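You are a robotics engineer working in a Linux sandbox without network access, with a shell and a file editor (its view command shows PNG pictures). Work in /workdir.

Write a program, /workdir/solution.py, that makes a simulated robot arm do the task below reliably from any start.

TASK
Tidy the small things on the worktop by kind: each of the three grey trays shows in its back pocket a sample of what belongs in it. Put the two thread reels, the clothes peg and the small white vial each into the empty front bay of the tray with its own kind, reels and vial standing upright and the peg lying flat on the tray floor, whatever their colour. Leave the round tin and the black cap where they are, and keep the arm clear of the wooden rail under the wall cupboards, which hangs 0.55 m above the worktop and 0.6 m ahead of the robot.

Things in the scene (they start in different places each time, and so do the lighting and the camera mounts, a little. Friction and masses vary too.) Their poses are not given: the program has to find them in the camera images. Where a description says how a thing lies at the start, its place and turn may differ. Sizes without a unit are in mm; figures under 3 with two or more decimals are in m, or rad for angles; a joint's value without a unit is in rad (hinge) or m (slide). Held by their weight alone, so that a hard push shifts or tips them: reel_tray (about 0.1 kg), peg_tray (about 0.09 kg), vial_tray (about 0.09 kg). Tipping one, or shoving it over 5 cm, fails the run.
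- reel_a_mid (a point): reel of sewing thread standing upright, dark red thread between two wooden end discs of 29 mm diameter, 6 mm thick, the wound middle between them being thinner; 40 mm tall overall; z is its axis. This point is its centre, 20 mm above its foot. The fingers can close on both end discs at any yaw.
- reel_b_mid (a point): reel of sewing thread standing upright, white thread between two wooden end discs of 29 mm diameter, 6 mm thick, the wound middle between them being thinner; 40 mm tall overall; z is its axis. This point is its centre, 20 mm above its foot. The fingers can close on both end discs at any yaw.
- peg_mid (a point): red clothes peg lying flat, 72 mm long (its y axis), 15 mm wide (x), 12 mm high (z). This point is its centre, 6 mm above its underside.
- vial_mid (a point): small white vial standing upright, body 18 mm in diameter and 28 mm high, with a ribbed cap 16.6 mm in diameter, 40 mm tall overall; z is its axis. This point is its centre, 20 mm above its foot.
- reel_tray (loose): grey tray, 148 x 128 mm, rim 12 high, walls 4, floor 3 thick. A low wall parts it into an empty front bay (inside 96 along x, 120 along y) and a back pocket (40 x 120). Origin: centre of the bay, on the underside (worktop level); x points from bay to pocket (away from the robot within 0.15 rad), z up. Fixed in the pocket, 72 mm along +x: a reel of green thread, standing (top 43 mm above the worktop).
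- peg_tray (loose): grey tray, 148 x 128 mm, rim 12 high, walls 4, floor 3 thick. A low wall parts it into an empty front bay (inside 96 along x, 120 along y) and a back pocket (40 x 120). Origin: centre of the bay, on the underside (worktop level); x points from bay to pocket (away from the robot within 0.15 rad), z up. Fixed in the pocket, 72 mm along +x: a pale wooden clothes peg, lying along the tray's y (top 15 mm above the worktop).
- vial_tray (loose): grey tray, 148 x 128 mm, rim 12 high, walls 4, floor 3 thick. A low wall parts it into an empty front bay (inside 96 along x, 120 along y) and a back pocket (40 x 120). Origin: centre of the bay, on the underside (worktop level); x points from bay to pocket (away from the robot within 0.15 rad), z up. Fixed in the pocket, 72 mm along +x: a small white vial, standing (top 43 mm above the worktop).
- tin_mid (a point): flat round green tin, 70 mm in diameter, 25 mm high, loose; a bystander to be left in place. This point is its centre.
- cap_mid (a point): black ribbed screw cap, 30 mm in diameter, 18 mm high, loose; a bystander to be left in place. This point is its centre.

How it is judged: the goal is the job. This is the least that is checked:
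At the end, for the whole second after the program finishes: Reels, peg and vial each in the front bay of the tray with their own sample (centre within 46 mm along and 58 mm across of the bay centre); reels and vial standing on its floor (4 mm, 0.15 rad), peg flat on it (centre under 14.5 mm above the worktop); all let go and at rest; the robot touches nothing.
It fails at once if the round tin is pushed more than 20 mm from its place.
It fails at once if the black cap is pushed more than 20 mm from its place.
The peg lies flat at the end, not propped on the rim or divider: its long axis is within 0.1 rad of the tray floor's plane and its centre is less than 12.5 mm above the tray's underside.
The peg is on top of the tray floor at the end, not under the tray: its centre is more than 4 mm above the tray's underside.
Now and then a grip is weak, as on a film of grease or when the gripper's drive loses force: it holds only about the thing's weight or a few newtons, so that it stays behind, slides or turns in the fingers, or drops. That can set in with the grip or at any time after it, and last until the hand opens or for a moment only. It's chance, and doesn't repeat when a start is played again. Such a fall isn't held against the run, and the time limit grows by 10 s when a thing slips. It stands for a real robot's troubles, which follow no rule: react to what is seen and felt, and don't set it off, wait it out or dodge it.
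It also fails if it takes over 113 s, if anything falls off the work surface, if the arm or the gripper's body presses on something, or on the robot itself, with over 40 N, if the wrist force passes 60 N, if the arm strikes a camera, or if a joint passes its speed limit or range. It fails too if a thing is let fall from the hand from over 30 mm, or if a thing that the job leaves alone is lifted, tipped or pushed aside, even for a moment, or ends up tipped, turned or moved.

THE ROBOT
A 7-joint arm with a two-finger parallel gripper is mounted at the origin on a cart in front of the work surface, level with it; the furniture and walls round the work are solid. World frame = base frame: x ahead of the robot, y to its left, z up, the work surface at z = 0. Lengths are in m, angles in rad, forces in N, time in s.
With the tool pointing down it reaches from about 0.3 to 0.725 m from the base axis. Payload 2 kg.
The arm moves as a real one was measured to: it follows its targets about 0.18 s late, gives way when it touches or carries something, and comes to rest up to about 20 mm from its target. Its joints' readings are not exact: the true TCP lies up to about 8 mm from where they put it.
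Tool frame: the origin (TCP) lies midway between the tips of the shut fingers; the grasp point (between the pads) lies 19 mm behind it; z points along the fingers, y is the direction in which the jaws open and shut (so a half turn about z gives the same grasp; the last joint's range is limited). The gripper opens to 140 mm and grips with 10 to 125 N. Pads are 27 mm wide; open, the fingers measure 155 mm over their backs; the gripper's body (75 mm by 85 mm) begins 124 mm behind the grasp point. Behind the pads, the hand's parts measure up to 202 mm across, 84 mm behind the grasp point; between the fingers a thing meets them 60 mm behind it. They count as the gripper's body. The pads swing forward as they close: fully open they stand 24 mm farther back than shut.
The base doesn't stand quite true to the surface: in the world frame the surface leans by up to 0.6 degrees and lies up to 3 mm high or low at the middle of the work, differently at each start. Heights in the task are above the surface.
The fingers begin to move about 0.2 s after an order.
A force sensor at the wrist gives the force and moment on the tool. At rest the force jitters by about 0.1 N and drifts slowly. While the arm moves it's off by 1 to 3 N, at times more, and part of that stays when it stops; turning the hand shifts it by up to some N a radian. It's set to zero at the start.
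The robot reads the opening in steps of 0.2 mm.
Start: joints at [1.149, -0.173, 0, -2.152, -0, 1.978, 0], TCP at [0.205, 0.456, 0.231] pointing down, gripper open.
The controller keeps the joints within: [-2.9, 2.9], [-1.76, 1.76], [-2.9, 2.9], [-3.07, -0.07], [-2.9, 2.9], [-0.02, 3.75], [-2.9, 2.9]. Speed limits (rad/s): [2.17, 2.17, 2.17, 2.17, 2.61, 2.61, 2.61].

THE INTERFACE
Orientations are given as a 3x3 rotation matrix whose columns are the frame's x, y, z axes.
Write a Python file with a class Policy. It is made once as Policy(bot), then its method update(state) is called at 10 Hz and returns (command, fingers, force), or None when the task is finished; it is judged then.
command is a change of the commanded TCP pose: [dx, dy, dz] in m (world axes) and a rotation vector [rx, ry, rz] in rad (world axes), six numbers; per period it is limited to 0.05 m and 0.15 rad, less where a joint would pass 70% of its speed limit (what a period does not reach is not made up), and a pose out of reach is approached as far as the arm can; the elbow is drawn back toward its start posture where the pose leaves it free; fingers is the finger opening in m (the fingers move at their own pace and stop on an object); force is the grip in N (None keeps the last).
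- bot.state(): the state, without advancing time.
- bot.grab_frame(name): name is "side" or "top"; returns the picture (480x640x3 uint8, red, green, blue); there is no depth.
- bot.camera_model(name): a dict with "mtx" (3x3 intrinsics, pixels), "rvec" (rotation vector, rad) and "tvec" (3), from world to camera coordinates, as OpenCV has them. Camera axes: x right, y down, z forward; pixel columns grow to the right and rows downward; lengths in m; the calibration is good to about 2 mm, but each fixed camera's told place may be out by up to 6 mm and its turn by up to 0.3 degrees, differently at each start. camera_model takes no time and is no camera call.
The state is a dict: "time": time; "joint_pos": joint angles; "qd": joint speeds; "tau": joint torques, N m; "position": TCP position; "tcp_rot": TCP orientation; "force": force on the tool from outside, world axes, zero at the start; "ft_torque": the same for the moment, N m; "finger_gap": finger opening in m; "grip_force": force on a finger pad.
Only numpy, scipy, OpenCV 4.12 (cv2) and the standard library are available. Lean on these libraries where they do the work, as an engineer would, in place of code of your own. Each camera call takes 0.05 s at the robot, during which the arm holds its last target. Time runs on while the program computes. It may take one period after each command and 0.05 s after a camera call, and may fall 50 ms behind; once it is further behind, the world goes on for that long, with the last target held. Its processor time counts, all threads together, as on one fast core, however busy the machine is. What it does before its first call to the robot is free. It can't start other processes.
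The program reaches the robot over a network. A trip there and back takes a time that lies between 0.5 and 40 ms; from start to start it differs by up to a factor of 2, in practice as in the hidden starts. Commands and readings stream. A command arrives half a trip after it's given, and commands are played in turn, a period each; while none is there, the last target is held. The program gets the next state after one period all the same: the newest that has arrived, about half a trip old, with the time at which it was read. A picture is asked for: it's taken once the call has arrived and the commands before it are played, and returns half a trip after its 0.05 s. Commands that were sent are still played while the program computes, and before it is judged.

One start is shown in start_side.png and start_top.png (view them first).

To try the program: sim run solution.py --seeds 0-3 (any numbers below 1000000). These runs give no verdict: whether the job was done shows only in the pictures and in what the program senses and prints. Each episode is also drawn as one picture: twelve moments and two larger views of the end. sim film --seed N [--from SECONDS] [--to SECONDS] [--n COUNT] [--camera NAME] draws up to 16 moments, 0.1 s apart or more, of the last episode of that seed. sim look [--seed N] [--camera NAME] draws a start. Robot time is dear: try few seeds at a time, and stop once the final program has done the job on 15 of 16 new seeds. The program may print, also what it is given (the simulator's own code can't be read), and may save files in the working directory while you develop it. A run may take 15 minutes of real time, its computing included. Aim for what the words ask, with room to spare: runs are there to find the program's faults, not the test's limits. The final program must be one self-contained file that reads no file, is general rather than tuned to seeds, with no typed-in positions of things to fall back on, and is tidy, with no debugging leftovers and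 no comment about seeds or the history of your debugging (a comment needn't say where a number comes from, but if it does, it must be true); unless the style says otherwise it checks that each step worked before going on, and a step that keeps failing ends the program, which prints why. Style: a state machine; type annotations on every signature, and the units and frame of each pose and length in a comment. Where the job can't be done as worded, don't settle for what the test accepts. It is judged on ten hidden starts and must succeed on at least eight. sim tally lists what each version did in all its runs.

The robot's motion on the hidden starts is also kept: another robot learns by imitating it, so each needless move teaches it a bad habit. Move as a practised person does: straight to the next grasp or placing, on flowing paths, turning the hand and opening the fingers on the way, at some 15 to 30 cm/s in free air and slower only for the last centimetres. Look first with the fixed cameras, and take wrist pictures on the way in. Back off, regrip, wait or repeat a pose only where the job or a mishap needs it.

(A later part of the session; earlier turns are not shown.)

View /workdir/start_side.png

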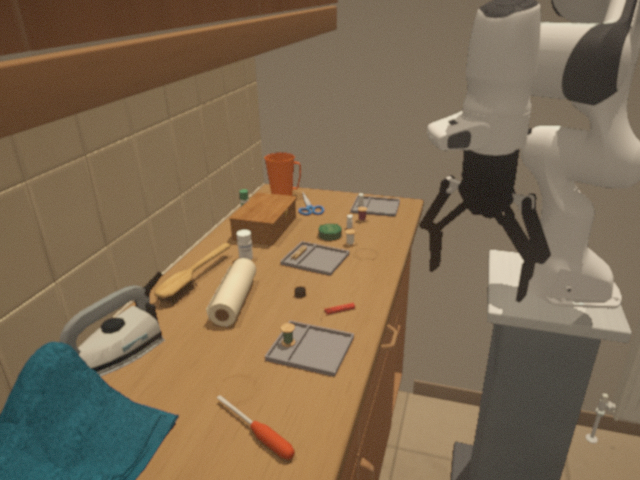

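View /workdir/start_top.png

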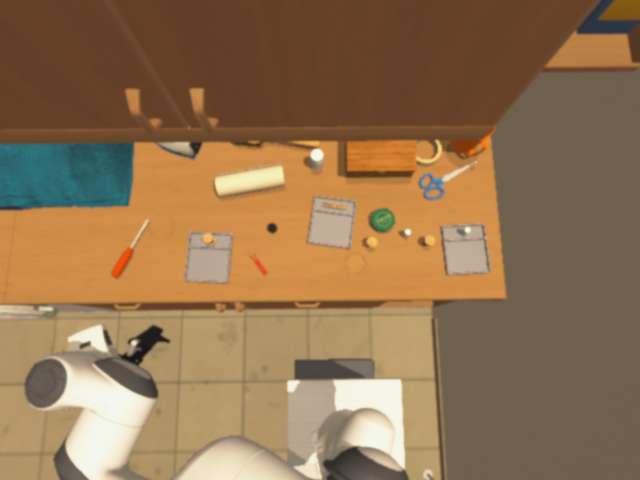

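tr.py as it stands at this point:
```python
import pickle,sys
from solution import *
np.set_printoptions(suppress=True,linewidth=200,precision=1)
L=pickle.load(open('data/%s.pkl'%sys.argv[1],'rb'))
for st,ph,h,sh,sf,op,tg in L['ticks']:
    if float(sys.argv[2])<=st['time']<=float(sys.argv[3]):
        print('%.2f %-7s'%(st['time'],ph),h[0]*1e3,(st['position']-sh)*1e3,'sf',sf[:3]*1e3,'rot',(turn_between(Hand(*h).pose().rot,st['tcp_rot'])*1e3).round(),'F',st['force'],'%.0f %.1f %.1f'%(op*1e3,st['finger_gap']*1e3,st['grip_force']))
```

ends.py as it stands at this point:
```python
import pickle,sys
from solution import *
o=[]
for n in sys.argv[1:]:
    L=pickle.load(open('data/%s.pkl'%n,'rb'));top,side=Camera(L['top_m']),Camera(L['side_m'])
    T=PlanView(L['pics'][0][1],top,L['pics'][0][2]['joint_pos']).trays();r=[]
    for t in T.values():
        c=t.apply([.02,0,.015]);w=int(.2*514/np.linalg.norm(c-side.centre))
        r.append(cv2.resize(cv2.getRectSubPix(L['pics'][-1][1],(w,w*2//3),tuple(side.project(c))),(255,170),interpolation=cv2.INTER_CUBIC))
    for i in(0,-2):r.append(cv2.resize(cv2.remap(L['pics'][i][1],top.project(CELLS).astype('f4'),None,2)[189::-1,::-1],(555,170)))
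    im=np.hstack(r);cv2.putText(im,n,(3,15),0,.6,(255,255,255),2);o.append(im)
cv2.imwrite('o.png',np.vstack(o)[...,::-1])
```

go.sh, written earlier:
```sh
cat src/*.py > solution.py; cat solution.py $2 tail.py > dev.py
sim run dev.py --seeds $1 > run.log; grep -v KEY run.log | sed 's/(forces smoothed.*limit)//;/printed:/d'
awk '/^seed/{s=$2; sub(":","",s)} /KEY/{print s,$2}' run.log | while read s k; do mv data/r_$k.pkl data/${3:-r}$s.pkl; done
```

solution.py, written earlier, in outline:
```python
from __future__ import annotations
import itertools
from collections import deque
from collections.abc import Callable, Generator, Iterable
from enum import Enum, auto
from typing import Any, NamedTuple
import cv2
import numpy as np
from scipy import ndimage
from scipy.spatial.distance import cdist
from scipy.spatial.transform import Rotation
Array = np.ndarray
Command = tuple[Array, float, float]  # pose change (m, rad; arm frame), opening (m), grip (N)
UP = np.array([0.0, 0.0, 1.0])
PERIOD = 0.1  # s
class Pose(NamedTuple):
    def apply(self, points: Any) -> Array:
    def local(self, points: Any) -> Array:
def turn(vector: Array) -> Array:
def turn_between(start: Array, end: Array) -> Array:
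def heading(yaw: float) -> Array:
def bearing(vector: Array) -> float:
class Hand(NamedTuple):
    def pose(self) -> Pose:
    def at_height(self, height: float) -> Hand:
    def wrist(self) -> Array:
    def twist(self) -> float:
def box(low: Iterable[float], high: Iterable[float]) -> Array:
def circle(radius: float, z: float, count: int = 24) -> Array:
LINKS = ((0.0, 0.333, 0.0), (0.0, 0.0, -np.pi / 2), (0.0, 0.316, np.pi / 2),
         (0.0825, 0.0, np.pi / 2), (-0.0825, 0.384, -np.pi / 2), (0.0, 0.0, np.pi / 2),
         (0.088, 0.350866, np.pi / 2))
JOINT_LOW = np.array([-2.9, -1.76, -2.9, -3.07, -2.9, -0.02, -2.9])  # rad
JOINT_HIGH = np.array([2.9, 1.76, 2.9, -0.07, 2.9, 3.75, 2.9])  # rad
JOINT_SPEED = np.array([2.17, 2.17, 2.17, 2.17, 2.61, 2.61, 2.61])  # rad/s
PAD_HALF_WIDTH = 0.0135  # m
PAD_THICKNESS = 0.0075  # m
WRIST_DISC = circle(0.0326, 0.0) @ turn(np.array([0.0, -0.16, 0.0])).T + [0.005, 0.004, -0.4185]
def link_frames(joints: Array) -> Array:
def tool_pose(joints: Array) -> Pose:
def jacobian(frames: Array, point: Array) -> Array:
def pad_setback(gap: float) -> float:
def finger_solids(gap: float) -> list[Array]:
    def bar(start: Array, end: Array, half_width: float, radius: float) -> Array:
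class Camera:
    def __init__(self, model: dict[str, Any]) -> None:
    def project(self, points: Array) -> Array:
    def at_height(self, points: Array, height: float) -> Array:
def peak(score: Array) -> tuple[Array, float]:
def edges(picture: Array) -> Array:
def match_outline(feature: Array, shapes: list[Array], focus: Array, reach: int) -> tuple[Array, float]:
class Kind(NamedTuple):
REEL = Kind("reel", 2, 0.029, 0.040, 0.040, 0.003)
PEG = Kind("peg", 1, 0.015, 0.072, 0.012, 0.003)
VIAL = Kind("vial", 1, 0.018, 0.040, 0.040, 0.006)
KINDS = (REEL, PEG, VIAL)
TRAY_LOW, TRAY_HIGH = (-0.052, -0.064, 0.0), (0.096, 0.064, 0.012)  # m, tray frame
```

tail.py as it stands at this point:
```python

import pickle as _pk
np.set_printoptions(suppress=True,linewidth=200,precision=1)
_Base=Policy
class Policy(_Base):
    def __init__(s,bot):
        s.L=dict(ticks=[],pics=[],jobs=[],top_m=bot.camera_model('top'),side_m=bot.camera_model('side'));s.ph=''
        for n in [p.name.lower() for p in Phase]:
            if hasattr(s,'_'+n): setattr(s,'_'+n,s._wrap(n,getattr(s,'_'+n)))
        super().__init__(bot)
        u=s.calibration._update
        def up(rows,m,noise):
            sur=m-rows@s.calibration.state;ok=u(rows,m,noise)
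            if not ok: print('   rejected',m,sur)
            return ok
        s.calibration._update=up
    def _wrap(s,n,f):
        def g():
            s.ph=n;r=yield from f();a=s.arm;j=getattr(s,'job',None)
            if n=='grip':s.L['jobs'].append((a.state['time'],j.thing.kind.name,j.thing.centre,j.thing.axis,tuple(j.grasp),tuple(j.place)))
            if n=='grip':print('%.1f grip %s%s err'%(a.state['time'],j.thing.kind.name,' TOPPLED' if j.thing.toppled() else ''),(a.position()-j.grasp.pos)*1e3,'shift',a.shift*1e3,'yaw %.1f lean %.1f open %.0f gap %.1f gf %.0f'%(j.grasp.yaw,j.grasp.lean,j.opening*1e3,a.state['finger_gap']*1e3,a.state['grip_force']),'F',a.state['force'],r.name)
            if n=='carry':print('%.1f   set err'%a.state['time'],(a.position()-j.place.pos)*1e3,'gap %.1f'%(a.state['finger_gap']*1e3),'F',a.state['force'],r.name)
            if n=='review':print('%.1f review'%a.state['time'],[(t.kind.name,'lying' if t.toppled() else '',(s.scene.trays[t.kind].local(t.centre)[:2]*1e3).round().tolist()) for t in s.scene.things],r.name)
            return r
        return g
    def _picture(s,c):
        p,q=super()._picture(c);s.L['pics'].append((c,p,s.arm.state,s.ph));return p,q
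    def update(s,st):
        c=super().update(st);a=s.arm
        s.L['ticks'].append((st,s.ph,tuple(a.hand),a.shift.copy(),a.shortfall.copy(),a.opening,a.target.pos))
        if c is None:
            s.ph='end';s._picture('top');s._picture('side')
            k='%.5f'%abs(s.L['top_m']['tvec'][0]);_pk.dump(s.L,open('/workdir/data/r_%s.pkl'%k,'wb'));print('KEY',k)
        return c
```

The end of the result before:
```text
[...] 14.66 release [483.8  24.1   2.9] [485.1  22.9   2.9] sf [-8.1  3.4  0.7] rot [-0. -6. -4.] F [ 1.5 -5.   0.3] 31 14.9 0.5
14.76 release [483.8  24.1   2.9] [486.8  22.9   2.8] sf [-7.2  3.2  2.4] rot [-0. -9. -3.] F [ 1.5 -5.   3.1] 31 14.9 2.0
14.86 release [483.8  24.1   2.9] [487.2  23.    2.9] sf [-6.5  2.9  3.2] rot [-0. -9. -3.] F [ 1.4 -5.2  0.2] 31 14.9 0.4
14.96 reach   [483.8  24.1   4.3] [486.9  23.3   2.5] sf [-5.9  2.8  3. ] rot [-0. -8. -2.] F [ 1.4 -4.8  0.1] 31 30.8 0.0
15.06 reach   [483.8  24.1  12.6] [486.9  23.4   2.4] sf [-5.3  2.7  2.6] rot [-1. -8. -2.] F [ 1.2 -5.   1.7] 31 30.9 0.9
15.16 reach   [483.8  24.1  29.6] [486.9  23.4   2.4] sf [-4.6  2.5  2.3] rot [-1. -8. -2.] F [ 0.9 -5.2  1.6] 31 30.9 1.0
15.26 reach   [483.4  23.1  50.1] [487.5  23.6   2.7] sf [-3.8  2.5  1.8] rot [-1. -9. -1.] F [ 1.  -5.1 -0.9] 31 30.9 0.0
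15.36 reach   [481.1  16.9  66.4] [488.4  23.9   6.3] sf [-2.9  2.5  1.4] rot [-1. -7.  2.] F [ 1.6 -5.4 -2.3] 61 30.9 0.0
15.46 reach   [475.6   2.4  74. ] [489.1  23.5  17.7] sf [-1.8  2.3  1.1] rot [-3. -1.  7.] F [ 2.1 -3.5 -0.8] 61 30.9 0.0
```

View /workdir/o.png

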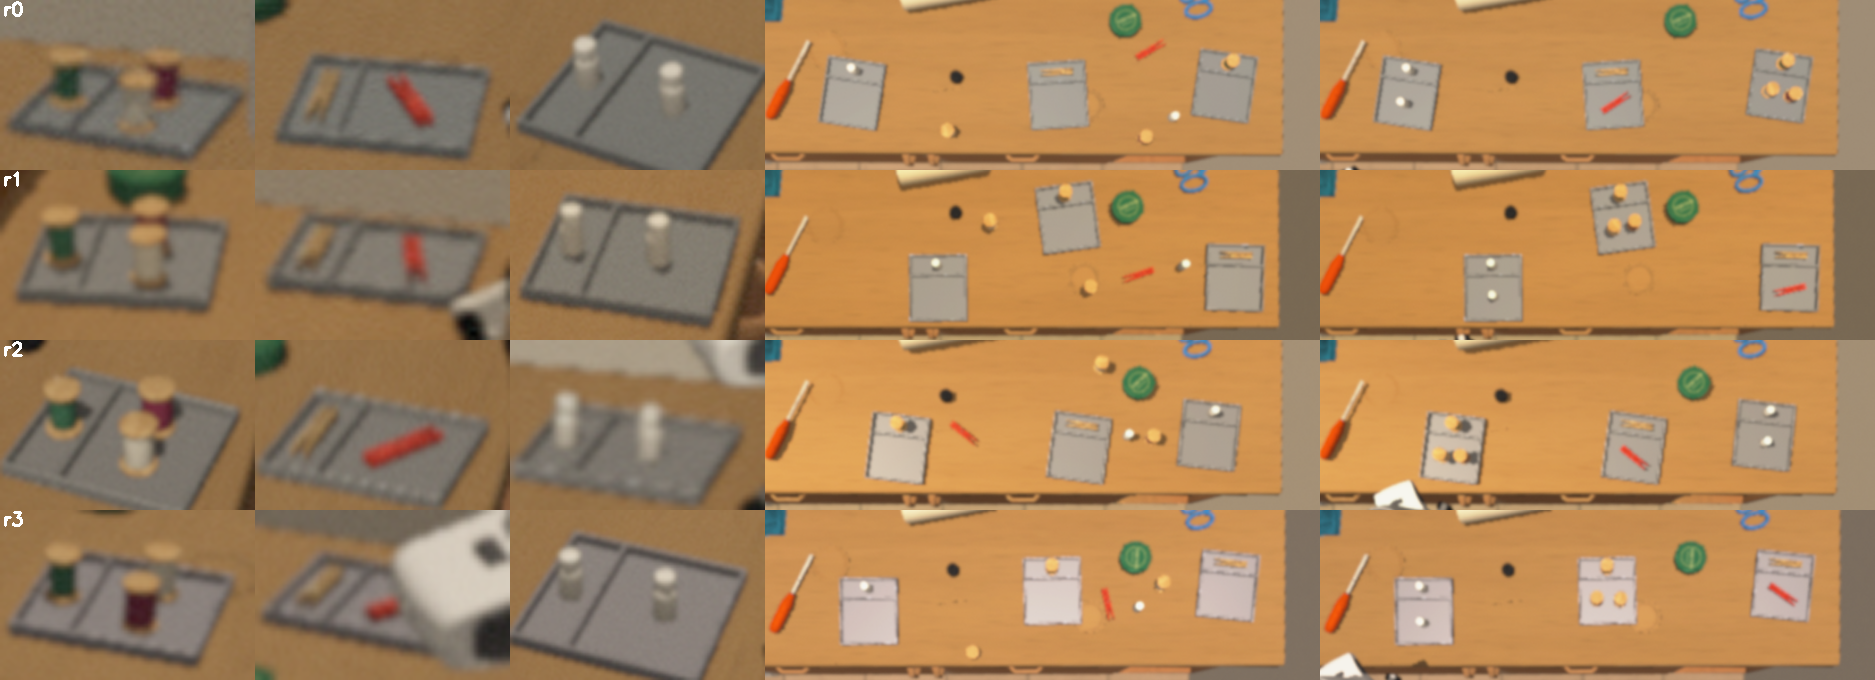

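```bash
cd /workdir; sed -i 's/a.opening,a.target.pos))/a.opening,tuple(a.target)))/' tail.py; bash go.sh 4-6 | grep -v set; cat > dyn.py <<'E'
import pickle,sys
from solution import *
np.set_printoptions(suppress=True,linewidth=220,precision=1)
Q0=np.array([1.149,-.173,0,-2.152,0,1.978,0])
def load(n):
    L=pickle.load(open(f'data/{n}.pkl','rb'));T=L['ticks'];t=np.array([x[0]['time'] for x in T]);q=np.array([x[0]['joint_pos'] for x in T]);qd=np.array([x[0]['qd'] for x in T])
    kt=[0];kq=[q[0]]
    for i in range(len(T)-1):
        p,R=T[i][6];g=q[min(i+3,len(T)-1)].copy()
        for _ in range(3):
            F=link_frames(g);g+=np.linalg.pinv(jacobian(F,F[-1,:3,3]))@np.r_[p-F[-1,:3,3],turn_between(F[-1,:3,:3],R)]
        if t[i+1]-.1>kt[-1]+.02:kt.append(t[i+1]-.1);kq.append(kq[-1])
        kt.append(t[i+1]);kq.append(g)
    return t,q,qd,np.array(kt),np.array(kq),T
if __name__=='__main__':
    t,q,qd,kt,kq,T=load('r4')
    m=np.array([[np.interp(x-Arm.LAG,kt,kq[:,j]).mean() for j in range(7)] for x in t])
    for i in range(10,130):print('%.2f'%t[i],T[i][1][:3],(qd[i]*100).round().astype(int),((m[i]-q[i])*1e3).round().astype(int))
E
python3 dyn.py
```

```text
seed 4: ran (13.61 s, 0.19 s of it while the program computed)
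  peaks : {'wrist_N': 7.28, 'joint_speed': 0.53}
    4.3 grip peg err [ 3.6 -4.9 -1.6] shift [ 9.  -4.9  5.1] yaw -0.0 lean -0.0 open 47 gap 13.3 gf 26 F [-0.1  1.1  1.1] CARRY
    10.1 grip vial err [ 3.6 -1.  -2.2] shift [ 9.  -4.8  5.1] yaw 0.8 lean 0.0 open 50 gap 16.6 gf 28 F [0.  0.8 0.5] CARRY
    lost
    12.2 review [('reel', '', [107.0, -112.0]), ('reel', '', [119.0, -562.0]), ('vial', '', [-39.0, 359.0]), ('peg', '', [0.0, 0.0])] DONE
    Done: every thing was seen resting in its bay.
seed 5: ran (30.15 s, 0.13 s of it while the program computed)
  peaks : {'wrist_N': 11.27, 'joint_speed': 0.54}
    4.4 grip reel err [-0.1 -3.4 -3.7] shift [ 3.6 -2.6  0.2] yaw 1.0 lean 0.0 open 61 gap 25.9 gf 24 F [-0.1 -0.2  1.9] CARRY
    11.2 grip reel err [ 1.1  2.4 -0. ] shift [ 4.9 -3.8  0.7] yaw -0.3 lean -0.0 open 61 gap 25.7 gf 24 F [ 2.2 -0.6 -0.6] CARRY
    17.9 grip vial err [ 0.6 -0.1  2. ] shift [ 3.8 -2.5  1.7] yaw -1.3 lean -0.0 open 50 gap 16.5 gf 26 F [ 1.1 -2.   2.4] CARRY
    23.6 grip peg err [ 4.  -0.4 -2.1] shift [ 4.8 -1.5  4.2] yaw 0.4 lean -0.0 open 47 gap 13.3 gf 26 F [ 0.4 -0.1 -0.1] CARRY
    28.8 review [('reel', '', [0.0, 25.0]), ('reel', '', [-0.0, -25.0]), ('vial', '', [0.0, 0.0]), ('peg', '', [0.0, 0.0])] DONE
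    Done: every thing was seen resting in its bay.
seed 6: ran (29.26 s, 0.13 s of it while the program computed)
  peaks : {'wrist_N': 11.73, 'joint_speed': 0.54}
    3.9 grip vial err [ 3.1 -0.3 -3.5] shift [ 2.3 -2.3  3.7] yaw 1.0 lean 0.0 open 50 gap 16.6 gf 27 F [-0.3 -0.1  0.7] CARRY
    9.4 grip reel err [ 6.3 -0.8 -1.3] shift [ 4.3 -2.1  4.7] yaw 0.8 lean 0.0 open 61 gap 25.9 gf 24 F [ 1.1 -1.5  2.1] CARRY
    16.4 grip reel err [-0.2 -0.2  1.3] shift [-0.4 -0.8  4. ] yaw 1.3 lean 0.0 open 61 gap 25.9 gf 25 F [-0.9  0.2  2.1] CARRY
    22.4 grip peg err [ 0.9 -0.8  3.1] shift [ 1.3 -1.7  4.8] yaw -0.1 lean -0.0 open 47 gap 13.2 gf 26 F [ 0.7 -1.7 -0. ] CARRY
    27.9 review [('reel', '', [-0.0, -25.0]), ('reel', '', [0.0, 25.0]), ('vial', '', [-8.0, -0.0]), ('peg', '', [0.0, 0.0])] DONE
    Done: every thing was seen resting in its bay.
seed 4 drawn, picture: /workdir/pics/film_45_4.png
seed 5 drawn, picture: /workdir/pics/film_45_5.png
seed 6 drawn, picture: /workdir/pics/film_45_6.png
3 run
1.29 rea [-39 -37 -24 -66 -14  34   0] [ -4 -56   8 -53 -10  29  12]
1.39 rea [-41 -34 -24 -60 -16  32   0] [ -5 -52   8 -48 -10  28  14]
1.49 rea [-44 -27 -25 -51 -17  30   0] [ -6 -47   8 -43 -10  27  12]
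1.59 rea [-46 -19 -26 -42 -18  28   0] [ -6 -40   6 -37  -9  25   8]
1.69 rea [-48  -9 -26 -31 -17  27  -1] [ -7 -33   4 -31  -9  24   0]
1.79 rea [-49   0 -27 -21 -14  25  -8] [ -6 -27   2 -25  -9  22  -5]
1.89 rea [-49   1 -28 -14 -12  22 -12] [ -6 -15   1 -17  -9  22  -8]
1.99 rea [-48   9 -28  -5  -8  20 -15] [-6  0  0 -9 -9 23 -9]
2.09 rea [-47  18 -27   0  -4  24 -16] [-5 13 -1 -1 -9 22 -9]
2.19 rea [-44  28 -25   7   0  22 -16] [ -3  25  -1  12  -8  17 -10]
2.29 rea [-40  37 -24  18   0  18 -15] [ -1  35  -2  23  -5  13 -11]
2.39 rea [-37  44 -22  29   0  12 -12] [  1  41  -5  29   3  11 -14]
2.49 rea [-35  49 -20  38   4   8 -12] [  3  44  -6  33  17  10 -21]
2.59 rea [-34  52 -18  44  22   4 -20] [  2  47  -6  35  25   8 -25]
2.69 rea [-35  55 -16  50  34   0 -25] [  0  48  -5  37  28   8 -27]
2.79 rea [-36  57 -12  53  39   0 -27] [ -3  49  -2  39  28   4 -27]
2.89 rea [-38  56  -6  53  36   0 -24] [ -5  47   1  40  28  -3 -26]
2.99 rea [-34  48   0  46  27   0 -16] [ -5  41   3  39  28 -12 -24]
3.14 rea [-15  28   0  24  11   0  -7] [ -6  26   8  32  29 -23 -21]
3.24 rea [-13  18   9  13  10   0  -5] [ -9  19  12  28  28 -25 -22]
3.40 rea [-11  13  12   3   9   0  -5] [-13  19  11  24  28 -15 -27]
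3.50 rea [-16  16  16   0  16   6 -11] [-13  21  10  21  28   0 -30]
3.60 rea [-20  26  20  -1  20  25 -16] [-13  23   9  14  28  11 -31]
3.70 rea [-21  32  21  -4  19  34 -16] [-13  22  10   8  28  17 -31]
3.80 rea [-20  30  20  -4  11  31 -10] [-14  15  11   4  28  17 -31]
3.90 gri [-17  20  17  -2   3  20  -4] [-14   5  12   1  28  16 -31]
4.00 gri [-15   8  14  -1   0  10   0] [-15  -4  12  -2  27  15 -31]
4.15 gri [-9 -2  0  0  2 10 -3] [-14  -6  14  -8  25  16 -30]
4.25 gri [-13  -4  10   1   1  -3  -2] [-10  -8  16 -12  24  14 -26]
4.35 car [-11   0  14  -1  -1   1   0] [ -7 -11  12 -15  21  17 -24]
4.45 car [-9 -2 12 -1  0  0  0] [ -7 -15   9 -20  18  19 -22]
4.55 car [-8 -3 11 -2  0  0  0] [ -5 -19   6 -23  12  19 -18]
4.65 car [-6 -8  8 -3  0  0  0] [ -3 -27   1 -23   3  11 -10]
4.75 car [ -6 -20   4   0 -13 -10   3] [ -2 -39  -2 -22  -9 -10   2]
4.85 car [ -6 -38   4   0 -23 -34  10] [  0 -49  -3 -20 -16 -25  11]
4.95 car [ -5 -47  10   0 -23 -44   1] [  1 -48  -2 -19 -19 -28  17]
5.05 car [  0 -45  19  -6 -21 -33  -1] [  0 -41   2 -24 -19 -21  13]
5.15 car [  0 -37  35 -22 -15 -13 -28] [  1 -34   5 -29 -18 -14   2]
5.25 car [ 11 -29  38 -32 -10  -1 -46] [  3 -31   3 -31 -18 -11  -5]
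5.35 car [ 23 -24  37 -33  -6   0 -52] [  3 -34   3 -30 -20 -10 -12]
5.45 car [ 29 -20  36 -28  -3   0 -55] [  1 -37   1 -29 -21  -9 -18]
5.55 car [ 32 -18  34 -22  -1   0 -57] [ -1 -39  -1 -28 -22  -8 -22]
5.65 car [ 32 -16  31 -16   0   0 -55] [ -2 -38  -2 -27 -23  -6 -24]
5.75 car [ 30 -13  26 -11   0   0 -45] [ -3 -36  -3 -24 -22  -5 -25]
5.85 car [ 22  -9  18  -6   0   0 -32] [ -4 -32  -4 -21 -22  -5 -27]
5.95 car [ 12  -4   8  -3  -2   0 -19] [ -5 -26  -4 -19 -22  -3 -26]
6.05 car [  2   0   1  -4  -3   0 -12] [ -4 -19  -3 -17 -22   6 -21]
6.15 car [  0   5   0 -10  -2  19  -7] [ -3  -5  -2 -13 -21  18 -14]
6.25 car [ -1  19   0 -13  -2  37  -7] [ -4  11  -3  -6 -22  23 -11]
6.35 car [ -1  32  -1 -11  -2  44  -6] [ -5  20  -4   0 -22  23 -10]
6.45 car [-1 37 -1 -3 -2 37 -4] [ -5  19  -5   4 -22  22  -9]
6.55 car [-1 30 -1  0 -1 26 -3] [ -4  12  -5   5 -23  18  -8]
6.65 car [ 0 17 -1  0  0 14 -2] [ -3   6  -5   8 -23  13  -7]
6.75 car [ 0  7 -1  1  0  8 -1] [ -3   4  -5  10 -23  10  -7]
6.85 car [ 0  4  0  2  0  5 -1] [ -3   7  -5  11 -23  10  -7]
6.95 car [0 3 0 2 0 5 0] [ -3  11  -6  12 -23  12  -7]
7.05 car [0 5 0 1 0 6 0] [ -3  15  -6  12 -23  14  -7]
7.15 car [0 7 0 1 0 6 0] [ -3  16  -6  13 -23  15  -6]
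7.25 rel [ 0  2 -1  2  0  3  0] [ -3  22  -6  12 -23  19  -6]
7.35 rel [ 0  0 -1  2 -1  0  0] [ -3  26  -6  11 -22  23  -6]
7.45 rel [0 0 0 0 0 0 0] [ -3  25  -5  11 -22  20  -6]
7.55 rea [0 2 0 0 0 0 0] [ -3  18  -5  12 -21  11  -7]
7.65 rea [ 0  0  0  2  1 -2  0] [ -3  14  -5  12 -21   8  -7]
7.75 rea [ 0  0  0  1  0 -1  0] [ -3  14  -5  12 -20   6  -7]
7.85 rea [0 0 0 4 0 0 0] [ -3   4  -5  11 -19  -6  -7]
7.95 rea [  0 -11   0  12   0 -25  -1] [ -3 -17  -5   7 -18 -26  -8]
8.05 rea [  0 -29  -1  16   0 -48   0] [ -3 -35  -5   0 -16 -34 -10]
8.15 rea [ -2 -39  -6  15   0 -51  -2] [ -5 -40  -6  -6 -14 -34 -13]
8.25 rea [-10 -34 -13   8   0 -35  -7] [ -7 -30  -7  -6 -13 -29 -16]
8.35 rea [-21 -18 -21   3   0 -16 -15] [ -9 -14  -7  -1 -14 -26 -17]
8.45 rea [-29   0 -26   8   0  -8 -21] [ -8  -1  -6   7 -14 -25 -14]
8.55 rea [-32   5 -26  11   0  -8 -23] [ -5   8  -2  17 -14 -26  -9]
8.65 rea [-27  12 -19  17   0  -7 -18] [ -2  16   2  25 -14 -28  -3]
8.80 rea [-11  13  -4  14   0  -3  -5] [  2  19   5  28 -12 -28   0]
8.90 rea [-1 13  0  9  0  0  0] [  3  18   3  26 -11 -27  -2]
9.05 rea [ 0 16  0  4  0  0  0] [  1  19   2  23  -7 -11  -4]
9.15 rea [ 0 21  1  0  0 14  0] [ 1 22  2 19 -4  4 -5]
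9.25 rea [ 0 30  2  0  0 31  0] [ 1 23  2 14  1 13 -7]
9.35 rea [ 0 35  2 -1  0 37  0] [ -1  21   3   8   8  18 -11]
9.45 rea [ 0 31  2 -1  1 31  0] [ -3  13   4   3  15  19 -14]
9.55 rea [-2 20  3  0  4 19  0] [ -5   2   4  -2  18  18 -18]
9.65 gri [-4  7  4  0  4  9  0] [ -6  -6   5  -6  20  18 -20]
9.75 gri [-4  0  4  0  4  5  0] [ -7  -8   6  -9  20  19 -23]
9.90 gri [-3  0  2  0  2  2 -1] [ -7 -12   6 -15  21  20 -24]
10.00 gri [-3  0  2 -1  1  3 -2] [ -7 -15   6 -18  21  21 -24]
10.10 car [-3  0  3 -1  2  2 -2] [ -6 -18   6 -21  21  21 -24]
10.20 car [-3 -1  3 -2  1  3 -1] [ -6 -22   6 -24  21  21 -25]
10.30 car [-3 -3  3 -3  0  0 -1] [ -6 -25   6 -25  21  19 -25]
10.40 car [ -2 -10   2  -2   0   0   0] [ -5 -32   5 -25  20  10 -24]
10.50 car [ -1 -23   1   0   0 -14   0] [ -4 -41   3 -23  16 -11 -22]
10.60 car [ -2 -39   0   1   0 -38   0] [ -4 -46   2 -18  11 -25 -19]
10.70 car [ -8 -43   0   5   0 -46  -8] [ -6 -41   1 -12   6 -29 -19]
10.80 rev [-21 -32   0   7   0 -34 -22] [ -7 -25  -3  -4   2 -26 -20]
10.90 rev [-26 -11 -11   9   0 -18 -35] [ -8  -7  -5   4  -1 -24 -21]
11.00 rev [-21   0  -6   4   0  -8 -22] [ -4   1  -2   8  -3 -24 -16]
11.10 rev [ -8   0   0   0   0 -10  -7] [  2  -4   0   6  -8 -23  -9]
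11.20 rev [  0 -11   0 -10  -1 -12   0] [  2 -25   2 -12 -15 -21  -4]
11.30 rev [  0 -38   0 -32  -8 -17   0] [ -1 -54   1 -34 -20 -19  -3]
11.40 rev [ -4 -70   0 -55 -12 -23   0] [ -5 -79   0 -54 -23 -16  -2]
11.50 rev [-10 -96   0 -70 -14 -28   0] [ -8 -94   1 -68 -24 -11  -1]
11.60 rev [ -14 -111    0  -78  -14  -31    0] [ -9 -97   3 -73 -23  -5  -3]
11.70 rev [ -16 -114    0  -80  -11  -29   -4] [-10 -92   4 -71 -22   0  -6]
11.80 rev [ -15 -104    0  -74   -8  -22   -6] [ -9 -81   4 -63 -21   2  -7]
11.90 rev [-10 -81   0 -61  -6 -11  -4] [ -9 -63   4 -48 -21   0  -7]
12.00 rev [ -5 -51   0 -41  -3   0  -2] [ -8 -41   4 -29 -20  -5  -7]
12.10 rev [ -1 -23   0 -20  -2   0   0] [ -9 -23   4 -14 -21  -7  -8]
Traceback (most recent call last):
  File "/workdir/dyn.py", line 18, in <module>
    for i in range(10,130):print('%.2f'%t[i],T[i][1][:3],(qd[i]*100).round().astype(int),((m[i]-q[i])*1e3).round().astype(int))
                                        ~^^^
IndexError: index 116 is out of bounds for axis 0 with size 116
```

```bash
cd /workdir; cat > fitd.py <<'E'
from dyn import *
from scipy.optimize import least_squares
from scipy.interpolate import CubicHermiteSpline
np.set_printoptions(precision=2)
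D=[load(n) for n in('r4','r5','r6')]
def mats(q):
    F=link_frames(q);J=jacobian(F,F[6,:3,3]-.244*F[6,:3,2]);Jt=jacobian(F,F[6,:3,3])
    Je=jacobian(F,F[3,:3,3])[:3]*(np.arange(7)<3);Jw=jacobian(F,F[5,:3,3])[:3]*(np.arange(7)<4)
    return J[:3].T@J[:3],J[3:].T@J[3:],Je.T@Je,Jw.T@Jw,np.vstack([Jt,np.zeros(7)])
if __name__=='__main__':
  q=np.vstack([d[1] for d in D]);qd=np.vstack([d[2] for d in D]);qdd=np.vstack([np.gradient(d[2],d[0],axis=0) for d in D])
  ok=np.concatenate([[x[0]['position'][2]>.018 for x in d[5]] for d in D])
  A,B,E_,W,Jt=np.array([mats(x) for x in q]).transpose(1,0,2,3)
  def res(x):
    Kq,Dq,f=x[:7],x[7:14],x[14:21];kx,kr,dx,dr,mh,me,mw,arm,dl,bi=x[21:31]
    tg=np.vstack([np.array([np.interp(d[0]-dl,d[3],d[4][:,j]) for j in range(7)]).T for d in D])
    K=np.diag(Kq)+kx*A+kr*B;Dm=np.diag(Dq)+dx*A+dr*B;M=mh*A+me*E_+mw*W+arm*np.eye(7)
    mv=lambda M,v:np.einsum('nij,nj->ni',M,v)
    r=mv(K,tg-q)-mv(Dm,qd)-mv(M,qdd)-f*np.sign(qd)-x[31:]
    return np.r_[(r*(abs(qd)>.03))[ok].ravel(),(Kq.sum()-215)*3]
  x0=np.r_[40,30,50,25,35,25,10,4,6,5,5,3,2,1,[.5]*7,400,15,37,2,2,5,3,.1,0,0,[0]*7]
  print(res(x0).std());r=least_squares(res,x0,x_scale=np.abs(x0)+.05);x=r.x;print(r.fun.std(),x[:7],x[7:14],x[14:21],x[21:31],x[31:],sep='\n');np.save('data/dyn.npy',x)
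E
python3 fitd.py; python3 tr.py r4 9.7 11; python3 ends.py r4 r5 r6
```

View /workdir/o.png

```text
2.0612836300938966
0.1250603667196352
[43.25 31.92 59.85 15.84 36.11 14.53 13.47]
[5.43 5.17 6.41 3.06 3.58 1.19 1.48]
[0.23 0.53 0.29 0.22 0.65 0.32 0.15]
[ 30.75  -0.26  -1.59  -0.     0.01   2.96   0.83   0.06   0.09 -44.99]
[ 0.01 -0.29 -0.02  0.04  0.03 -0.04 -0.01]
9.75 grip    [492.4 -14.9   6. ] [493.1 -16.2   3.4] sf [-4.  -1.7 -1. ] rot [-11.  15.   3.] F [-0.1  0.7  0.4] 0 49.9 0.0
9.90 grip    [492.4 -14.9   6. ] [495.  -16.1   3.8] sf [-3.2 -2.  -1.4] rot [-7. 10. -0.] F [-0.4  0.2 -0.1] 0 40.0 0.0
10.00 grip    [492.4 -14.9   6. ] [495.6 -16.1   3.8] sf [-2.4 -2.2 -1.9] rot [-6.  8. -1.] F [-0.1  0.4  0.1] 0 16.6 28.1
10.10 carry   [492.4 -14.9   7.4] [495.9 -16.    3.8] sf [-1.7 -2.4 -2.3] rot [-4.  6. -1.] F [0.  0.8 0.5] 0 16.6 27.8
10.20 carry   [492.4 -14.9  15.8] [496.  -15.9   3.8] sf [-0.9 -2.6 -2.8] rot [-3.  5. -1.] F [0.2 1.  0.3] 0 16.6 27.8
10.30 carry   [492.4 -14.9  32.7] [495.4 -15.7   3.9] sf [-0.4 -2.7 -3.4] rot [-2.  4. -1.] F [-0.3  0.7 -0.7] 0 18.1 3.5
10.40 carry   [492.5 -16.2  52.6] [495.8 -15.5   5.9] sf [ 0.2 -2.8 -3.8] rot [-1.  1. -1.] F [-0.7  1.3 -1.2] 0 18.4 0.6
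10.50 carry   [493.3 -23.4  67.8] [498.9 -15.1  13.1] sf [ 2.  -2.7 -4. ] rot [ -0. -10.  -1.] F [-0.5  0.2 -1.8] 0 18.4 0.5
10.60 carry   [495.  -39.3  74.3] [499.3 -14.6  26.7] sf [ 3.4 -2.6 -4.2] rot [  2. -15.  -2.] F [ 0.1  0.3 -2. ] 0 18.2 0.3
10.70 carry   [497.7 -63.6  75. ] [498.1 -15.7  45.2] sf [ 4.2 -2.5 -4.4] rot [  6. -16.  -3.] F [ 0.4  0.9 -0.6] 0 15.5 0.0
10.80 review  [496.8 -63.6  75.4] [497.6 -21.9  63.2] sf [ 4.8 -2.2 -4.3] rot [  9. -20.  -2.] F [0.6 1.1 0.9] 0 0.2 0.0
10.90 review  [490.6 -63.6  78.2] [497.7 -36.3  74.9] sf [ 5.1 -1.8 -3.3] rot [ 10. -23.  -1.] F [-1.2  1.3  1.4] 0 0.0 0.0
11.00 review  [476.  -63.6  84.5] [496.8 -53.4  78.8] sf [ 4.8 -1.4 -2.3] rot [ 10. -23.  -5.] F [ 1.4 -0.   0.7] 0 0.0 0.0
```

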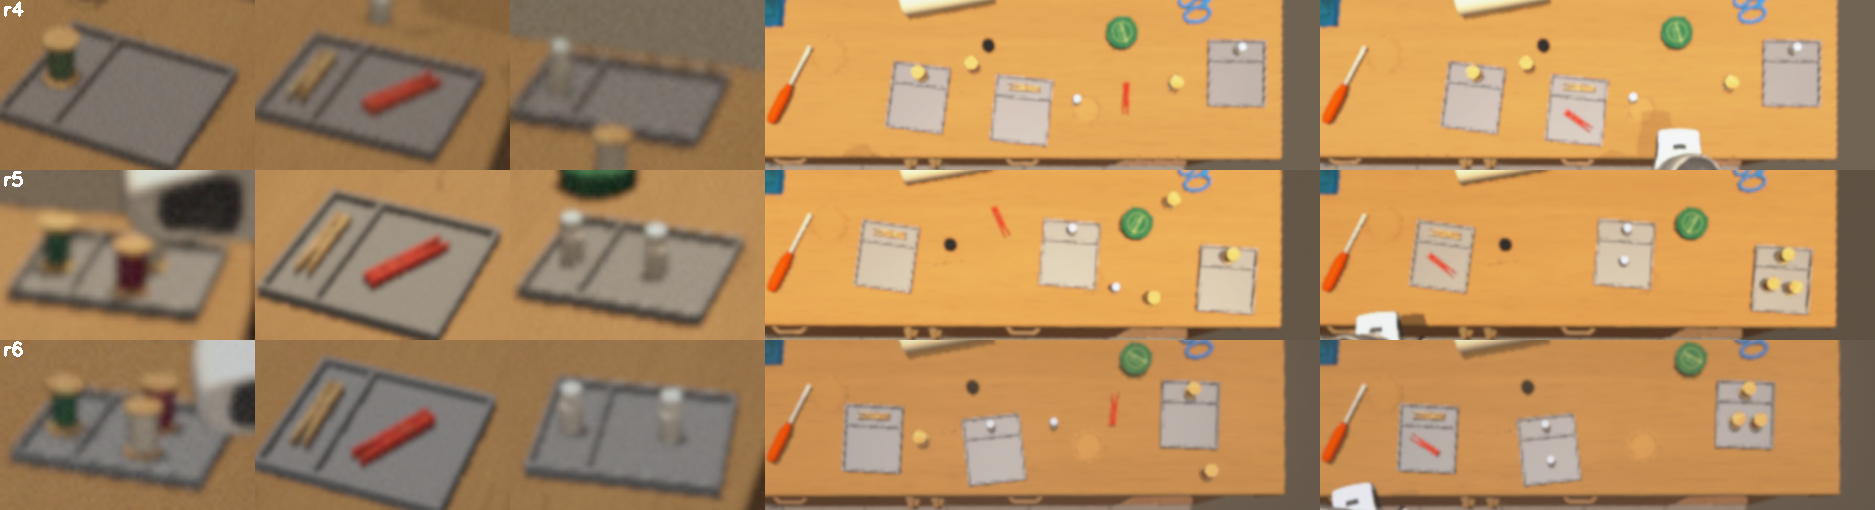

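```bash
cd /workdir; cat > fitd2.py <<'E'
from dyn import *
np.set_printoptions(precision=3)
for names in(['r4'],['r5'],['r6'],['r4','r5','r6']):
  D=[load(n) for n in names]
  q=np.vstack([d[1] for d in D]);qd=np.vstack([d[2] for d in D]);qdd=np.vstack([np.gradient(d[2],d[0],axis=0) for d in D])
  ok=np.concatenate([[x[0]['position'][2]>.018 for x in d[5]] for d in D]);o=[]
  for j in range(7):
    best=[]
    for dl in ([.08] if len(D)==1 else np.arange(0,.13,.01)):
        tg=np.concatenate([np.interp(d[0]-dl,d[3],d[4][:,j]) for d in D]);m=ok&(abs(qd[:,j])>.03)
        A=np.c_[qd[:,j],np.sign(qd[:,j]),qdd[:,j],np.ones(len(q))][m];y=(tg-q[:,j])[m];c=np.linalg.lstsq(A,y)[0];best.append(((y-A@c).std(),dl,*c))
    o.append(min(best))
  print(np.array(o).T*1e3)
n=[];
for a,b in zip(q,qd):
    F=link_frames(a);v=np.linalg.svd(jacobian(F,F[6,:3,3]))[2][-1];v*=np.sign(v[0]);n.append((v@b,v@(Q0-a),a[2]))
n=np.array(n);print(n[:400:14].T,np.polyfit(n[:,1],n[:,0],1),q.min(0),q.max(0))
E
python3 fitd2.py
```

```text
[[  3.944   8.677   4.532   9.227   4.801   7.752   8.758]
 [ 80.     80.     80.     80.     80.     80.     80.   ]
 [ 93.929 157.208  87.586 171.417  96.369 120.013 119.596]
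 [  3.183  13.758   4.032   6.998  22.537  14.685  14.425]
 [  7.25   14.075   8.523  11.656   3.019   6.84    3.31 ]
 [ -3.562  -8.374   1.516  -0.127   6.294  -0.443   1.417]]
[[  4.641   8.365   4.367  11.619   5.153   7.414   6.557]
 [ 80.     80.     80.     80.     80.     80.     80.   ]
 [ 92.973 169.614  94.785 181.969 100.371  88.757 121.212]
 [  4.443   9.606   2.664   7.47   17.525  27.007   7.261]
 [  7.435  13.253   8.747   7.134   0.788   6.887   3.579]
 [ -1.408  -4.752  -0.967   1.044   1.641  -3.644  -2.833]]
[[  4.227   8.053   4.312  10.377   4.441   8.37    6.695]
 [ 80.     80.     80.     80.     80.     80.     80.   ]
 [ 90.555 147.97   99.149 177.281 101.285  99.075 114.88 ]
 [  6.733  15.286   0.07    8.498  18.86   22.771  14.786]
 [  6.083  12.604  10.492   6.934   2.116   7.995   4.439]
 [ -0.112  -8.147   0.811  -0.714  -1.225  -3.127   2.548]]
[[  4.528   7.649   4.544  10.752   5.512   8.214   7.624]
 [120.    120.     70.    120.     60.     90.    120.   ]
 [ 56.221 124.278 106.942 140.831 120.239  92.141  78.369]
 [  4.628  12.486   1.259   7.309  18.473  22.918  11.232]
 [  3.369   7.576  10.694   2.087   4.791   6.055  -0.187]
 [ -0.878  -7.131   0.176  -0.38    1.156  -3.035  -0.521]]
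[[ 0.    -0.092 -0.087 -0.099  0.003  0.    -0.007 -0.03  -0.05  -0.061 -0.242 -0.188 -0.11  -0.088 -0.089 -0.082 -0.044 -0.144 -0.061 -0.045  0.012  0.066  0.066  0.073  0.093  0.143  0.1    0.058  0.092]
 [ 0.     0.035  0.271  0.452  0.715  0.616  0.691  0.599  0.972  0.021  0.199  0.108  0.474  0.313  0.65   0.546  0.62   0.915  1.062  1.201  1.181  1.097  1.135  0.957  0.819  0.717  0.543  0.414  0.368]
 [ 0.    -0.216 -0.483 -0.285  0.021  0.012 -0.11  -0.075 -0.09  -0.124 -0.624 -0.526 -0.411 -0.227 -0.149 -0.13  -0.08  -0.236 -0.156 -0.055  0.111  0.08   0.121  0.1    0.189  0.123  0.192  0.113  0.173]] [ 0.126 -0.11 ] [-0.574 -0.682 -0.721 -2.866 -0.319  1.978 -1.967] [ 1.149  0.654  0.3   -1.608  0.133  2.593  1.154]
```

```bash
cd /workdir; cat > fitd3.py <<'E'
from dyn import *
t,q,qd,kt,kq,T=load('r5');qdd=np.gradient(qd,t,axis=0)
tg=np.array([np.interp(t-.08,kt,kq[:,j]) for j in range(7)]).T
r=tg-q-qd*[.094,.16,.094,.177,.1,.1,.118]-qdd*[.007,.013,.009,.008,.002,.007,.004]
for i in range(0,190,2):print('%.2f'%t[i],T[i][1][:3],(qd[i]*100).round().astype(int),(r[i]*1e3).round().astype(int),q[i,2].round(2))
E
python3 fitd3.py
```

```text
0.00 sur [0 0 0 0 0 0 0] [0 0 0 0 0 0 0] 0.0
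0.43 rea [0 0 0 0 0 0 0] [-2 -5 -3  7  0 -8 -6] -0.0
0.63 rea [-3 -1 -4  0  0  0 -1] [ -2 -17  -3 -10  -3  -4 -17] -0.0
0.83 rea [-13 -23 -17 -38  -1   5 -25] [ -3 -26  -1 -15 -12  26 -12] -0.02
1.03 rea [-26 -46 -27 -75 -13  28 -40] [ -2 -30   2  -2 -11  30  -5] -0.07
1.23 rea [-31 -52 -28 -76 -19  28 -42] [ -3 -31   3   0 -11  32  -3] -0.12
1.43 rea [-39 -46 -30 -63 -25  23 -46] [ -6 -30   2  -1 -11  30  -4] -0.18
1.63 rea [-48 -30 -34 -44 -28  20 -54] [ -8 -31   1  -6 -11  27  -4] -0.25
1.83 rea [-52 -10 -38 -24 -29  19 -59] [-10 -31  -1 -11 -12  24  -3] -0.32
2.03 rea [-48   1 -41  -8 -26  17 -61] [-10  -5  -4  -9 -13  27  -3] -0.4
2.23 rea [-43  17 -41   2 -16  23 -64] [ -6  10  -5   9 -12  19  -3] -0.48
2.43 rea [-34  40 -35  24   0  19 -67] [  0  14  -9   3 -10  19  -2] -0.56
2.63 rea [-24  54 -32  40   4  14 -64] [  7  15 -12  -3  21  17 -15] -0.62
2.83 rea [-19  62 -28  50  45   7 -81] [  5  18 -11  -6  21  18 -13] -0.68
3.03 rea [-24  55  -4  43  43   0 -60] [ -2  18  -4  -6  21  17 -15] -0.72
3.28 rea [-14  23  11   7  19  10 -17] [-12  16   9  10  21  16 -21] -0.72
3.53 rea [-18  28  18  -3  36  29 -28] [ -7   4   4   4  21  25 -19] -0.68
3.73 rea [-26  41  27  -7  41  38 -32] [-11  -1  10   7  22  30 -21] -0.63
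3.93 gri [-24  24  25   0  10  16  -8] [-15  -2  14  -4  22  27 -27] -0.58
4.19 gri [-15   0  13   0   0   2  -1] [-11  -2  11  -7  23  23 -26] -0.53
4.39 car [-18  -1  17   0   0   1   0] [ -9 -13   8 -13  20  23 -26] -0.5
4.59 car [-16  -2  17   0   0   0   0] [ -6 -21   4 -17   7  16 -16] -0.46
4.79 car [-13 -26  10   0 -19 -17   5] [ -5 -25  -1 -15 -32 -22  23] -0.44
4.99 car [-19 -46   8  14 -23 -52   0] [ -7 -13   2 -18 -29 -26  22] -0.42
5.19 car [-34   0   0  29   0 -24 -58] [ -8  -1   2  -2  -7 -25  -3] -0.41
5.39 car [-44  41   0  52  13 -18 -88] [-10  14   4   8  21 -25 -15] -0.41
5.59 car [-27  51   1  52  17 -13 -56] [-12   9  11   7  18 -28 -14] -0.41
5.79 car [-16  29  18  19   8   0 -11] [-11   6   8  15  18 -14 -22] -0.39
5.99 car [-15  23  20   0  12  16 -10] [-15   3  10  17  20  14 -25] -0.35
6.19 car [-19  27  17   0   9  30 -10] [-15  -7  13   2  19  24 -24] -0.31
6.39 car [-15   9  12   0   0  12  -2] [-13  -3  12  -6  19  26 -24] -0.28
6.59 car [-11   0  11   0   0   5   0] [-10  -5  10 -15  16  32 -23] -0.26
6.79 rel [-9  0  9  0  0  5  0] [ -7  -5   9 -24  11  38 -19] -0.24
6.99 rel [-7 -1  7 -2  0  2  0] [ -2 -15   4 -27  -1  32 -11] -0.23
7.19 rea [-6 -2  5 -2 -2  2  0] [  2 -14   1 -31 -10  31  -2] -0.21
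7.39 rea [-4 -6  5 -3 -9  0  0] [  5 -26  -6 -26 -19   5  14] -0.2
7.59 rea [ -1 -35   1   0 -16 -33  18] [  4 -13  -6 -18 -24 -17  14] -0.2
7.79 rea [  0 -30   8   9  -7 -34  65] [  4  -1  -3  -7 -27 -19  14] -0.19
7.99 rea [ 10   4  10  17  -2 -14 123] [  8   8  -1  14 -26 -23  18] -0.17
8.19 rea [ 22  25   5  35   0 -13 141] [  8  11  -5  16 -23 -30  15] -0.15
8.39 rea [ 21  34   0  47   0 -15 139] [  6  11  -6  14 -17 -36  12] -0.15
8.59 rea [ 18  34   0  50   0 -19 136] [  4  13  -4  16  -8 -39  10] -0.15
8.79 rea [ 17  32   0  51   0 -20 135] [  0  16  -2  19   4 -41   7] -0.15
8.99 rea [ 14  28   0  45   4 -18 106] [ -4  19   0  25  10 -43  11] -0.15
9.24 rea [ 1 12  0 16  2 -3 28] [ -5  18   1  34  14 -39  10] -0.15
9.49 rea [0 9 0 0 2 0 5] [-9 13  5 31 19 -7  4] -0.15
9.69 rea [-4 23  6  0  2 24  3] [-11  -3   7  12  21   8   1] -0.14
9.89 rea [-6 20  8 -1  0 23  2] [-11  -7   9   3  21  13   0] -0.13
10.09 rea [-5  1  6 -2  0  7  1] [-9 -4  8 -6 19 14  0] -0.12
10.29 rea [-4  0  4  0  0  3  1] [ -7 -17   7 -19  16  14   1] -0.11
10.49 rea [-3 -1  4 -1  0  1  1] [ -4 -22   4 -27  11  16   2] -0.1
10.69 gri [-2 -3  3 -4  0  1  0] [ -1 -22   1 -27   5  16   4] -0.09
10.94 gri [-1 -3  1 -3  0  1  0] [  2 -22  -3 -26  -1  16   6] -0.09
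11.14 gri [-1 -2  2 -2 -3  0  2] [  3 -23  -4 -25  -4  17   7] -0.08
11.34 car [-1  0  2 -1 -4  0  2] [  3 -22  -4 -27  -5  16   6] -0.08
11.54 car [-1 -6  1  0 -4  0  2] [  3 -21  -4 -23  -5  -6   7] -0.08
11.74 car [ -1 -28   0   0  -3 -25   7] [  1  -6  -3 -10  -8 -27   5] -0.08
11.94 car [-11 -34  -1  -9   0 -23  39] [  0  -9  -6 -22 -11 -19  -1] -0.08
12.14 car [-14 -29 -22 -46   0   0  70] [ -1 -22  -2 -11  -1  11   3] -0.1
12.34 car [-18 -28 -25 -52   0  15  79] [  1 -29  -2 -14  10  20   9] -0.15
12.54 car [-20 -31 -23 -50   1  21  78] [ -2 -28   0 -16  23  25   4] -0.2
12.74 car [-24 -27 -15 -36   6  12  54] [ -3 -24   0 -16  24  27  12] -0.24
12.94 car [-14 -12   0 -17   5   9  19] [ -1 -22   1 -14  24  22  11] -0.25
13.14 car [ -2   4   7 -15   6  25   7] [-8 -1  5  9 27 20 -2] -0.25
13.34 car [-5 28 13 -5  6 31  6] [-13  -6   8  11  29  19  -9] -0.22
13.54 car [-9 22  9  0  0 18  1] [-15   3  10  20  29   8  -9] -0.2
13.74 car [-9  5  7  6  0  1  0] [-12  13   9  15  25   8  -6] -0.18
13.94 car [-7  3  7  5  0  1  0] [-10  15   7  18  21  10  -4] -0.17
14.14 car [-5  1  5  3  1  1  1] [-8 26  7 18 14 16 -2] -0.16
14.34 rel [-5  0  5  1  0  0  0] [-5 32  3 19  8 20  1] -0.15
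14.54 rea [-3  2  4  0 -1  0  2] [-2 15 -2 21 -3  6  5] -0.14
14.74 rea [-3  1  3  1 -7  0  4] [-2 11 -2 18 -3 -2  4] -0.13
14.94 rea [ -2  -8   1  11  -9 -14   5] [ -1 -11  -4  -5  -6 -32   5] -0.13
15.14 rea [  0 -37   5   1  -8 -37  10] [  0  -2  -4 -11 -12 -28  10] -0.12
15.34 rea [  7 -41  19 -38  -9  -3  27] [  6 -13  -2  -8 -16  -8  14] -0.1
15.54 rea [ 26 -42  22 -58  -9   0  45] [  1 -25  -2  -8 -16  20   6] -0.05
15.74 rea [ 29 -44  26 -55  -4   9  50] [ -1 -25  -3 -12 -16  26   2] -0.01
15.94 rea [ 29 -41  29 -47   0  12  52] [ -1 -25  -1 -14 -15  30   2] 0.05
16.14 rea [ 23 -26  19 -28   0   8  37] [ -1 -22  -2 -13  -9  29  -1] 0.1
16.39 rea [ 0  1  0 -8  0 15  2] [  0 -17   0 -12  -9  25  10] 0.12
16.64 rea [ 0 19  0 -8 -1 32  1] [ -5  -1  -4   7 -15  26   9] 0.12
16.84 rea [ 0 39 -2  0 -6 34  3] [ -2  -5  -4   6 -15  27  11] 0.12
17.04 rea [ 0 22 -2  2 -2 14  0] [  1   5  -4  11 -16  17  15] 0.11
17.24 rea [ 4  2 -2  5  0  0  0] [  1  13  -4   6 -17  15  15] 0.11
17.44 gri [ 4  0 -3  2  0  0  1] [  1  12  -5   9 -17  15  14] 0.1
17.69 gri [ 2  1 -2  0  0  0  0] [  1  15  -5  10 -17  17  14] 0.09
17.89 car [ 2  1 -3  1  0  0  0] [  1  13  -4  10 -17  17  14] 0.09
18.09 car [ 3  0 -2  0  0  0  0] [  0  10  -4   9 -14  10  12] 0.08
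18.29 car [  2  -9  -2  10   0 -18   0] [  0 -20  -3  -9  -3 -27   3] 0.08
18.49 car [  9 -35   0  17   0 -50   0] [  3 -10  -1 -18   8 -29   2] 0.08
18.69 car [ 27 -10  13  14   0 -19   6] [  6  -4  -1   1  10 -25   6] 0.09
18.89 car [ 30  12  18  21   0 -11  13] [  2  10   0  15  11 -26  -7] 0.12
19.09 car [13 18  1 17  0 -2  2] [ -2   8   1  18  12 -26  -7] 0.14
19.29 car [ 0 23 -2  6  0  0  0] [-3  6 -2 17  7 10 -3] 0.14
19.49 car [ 0 33 -2  0  0 32  0] [ 1 -2 -3 13 -5 15  7] 0.14
```

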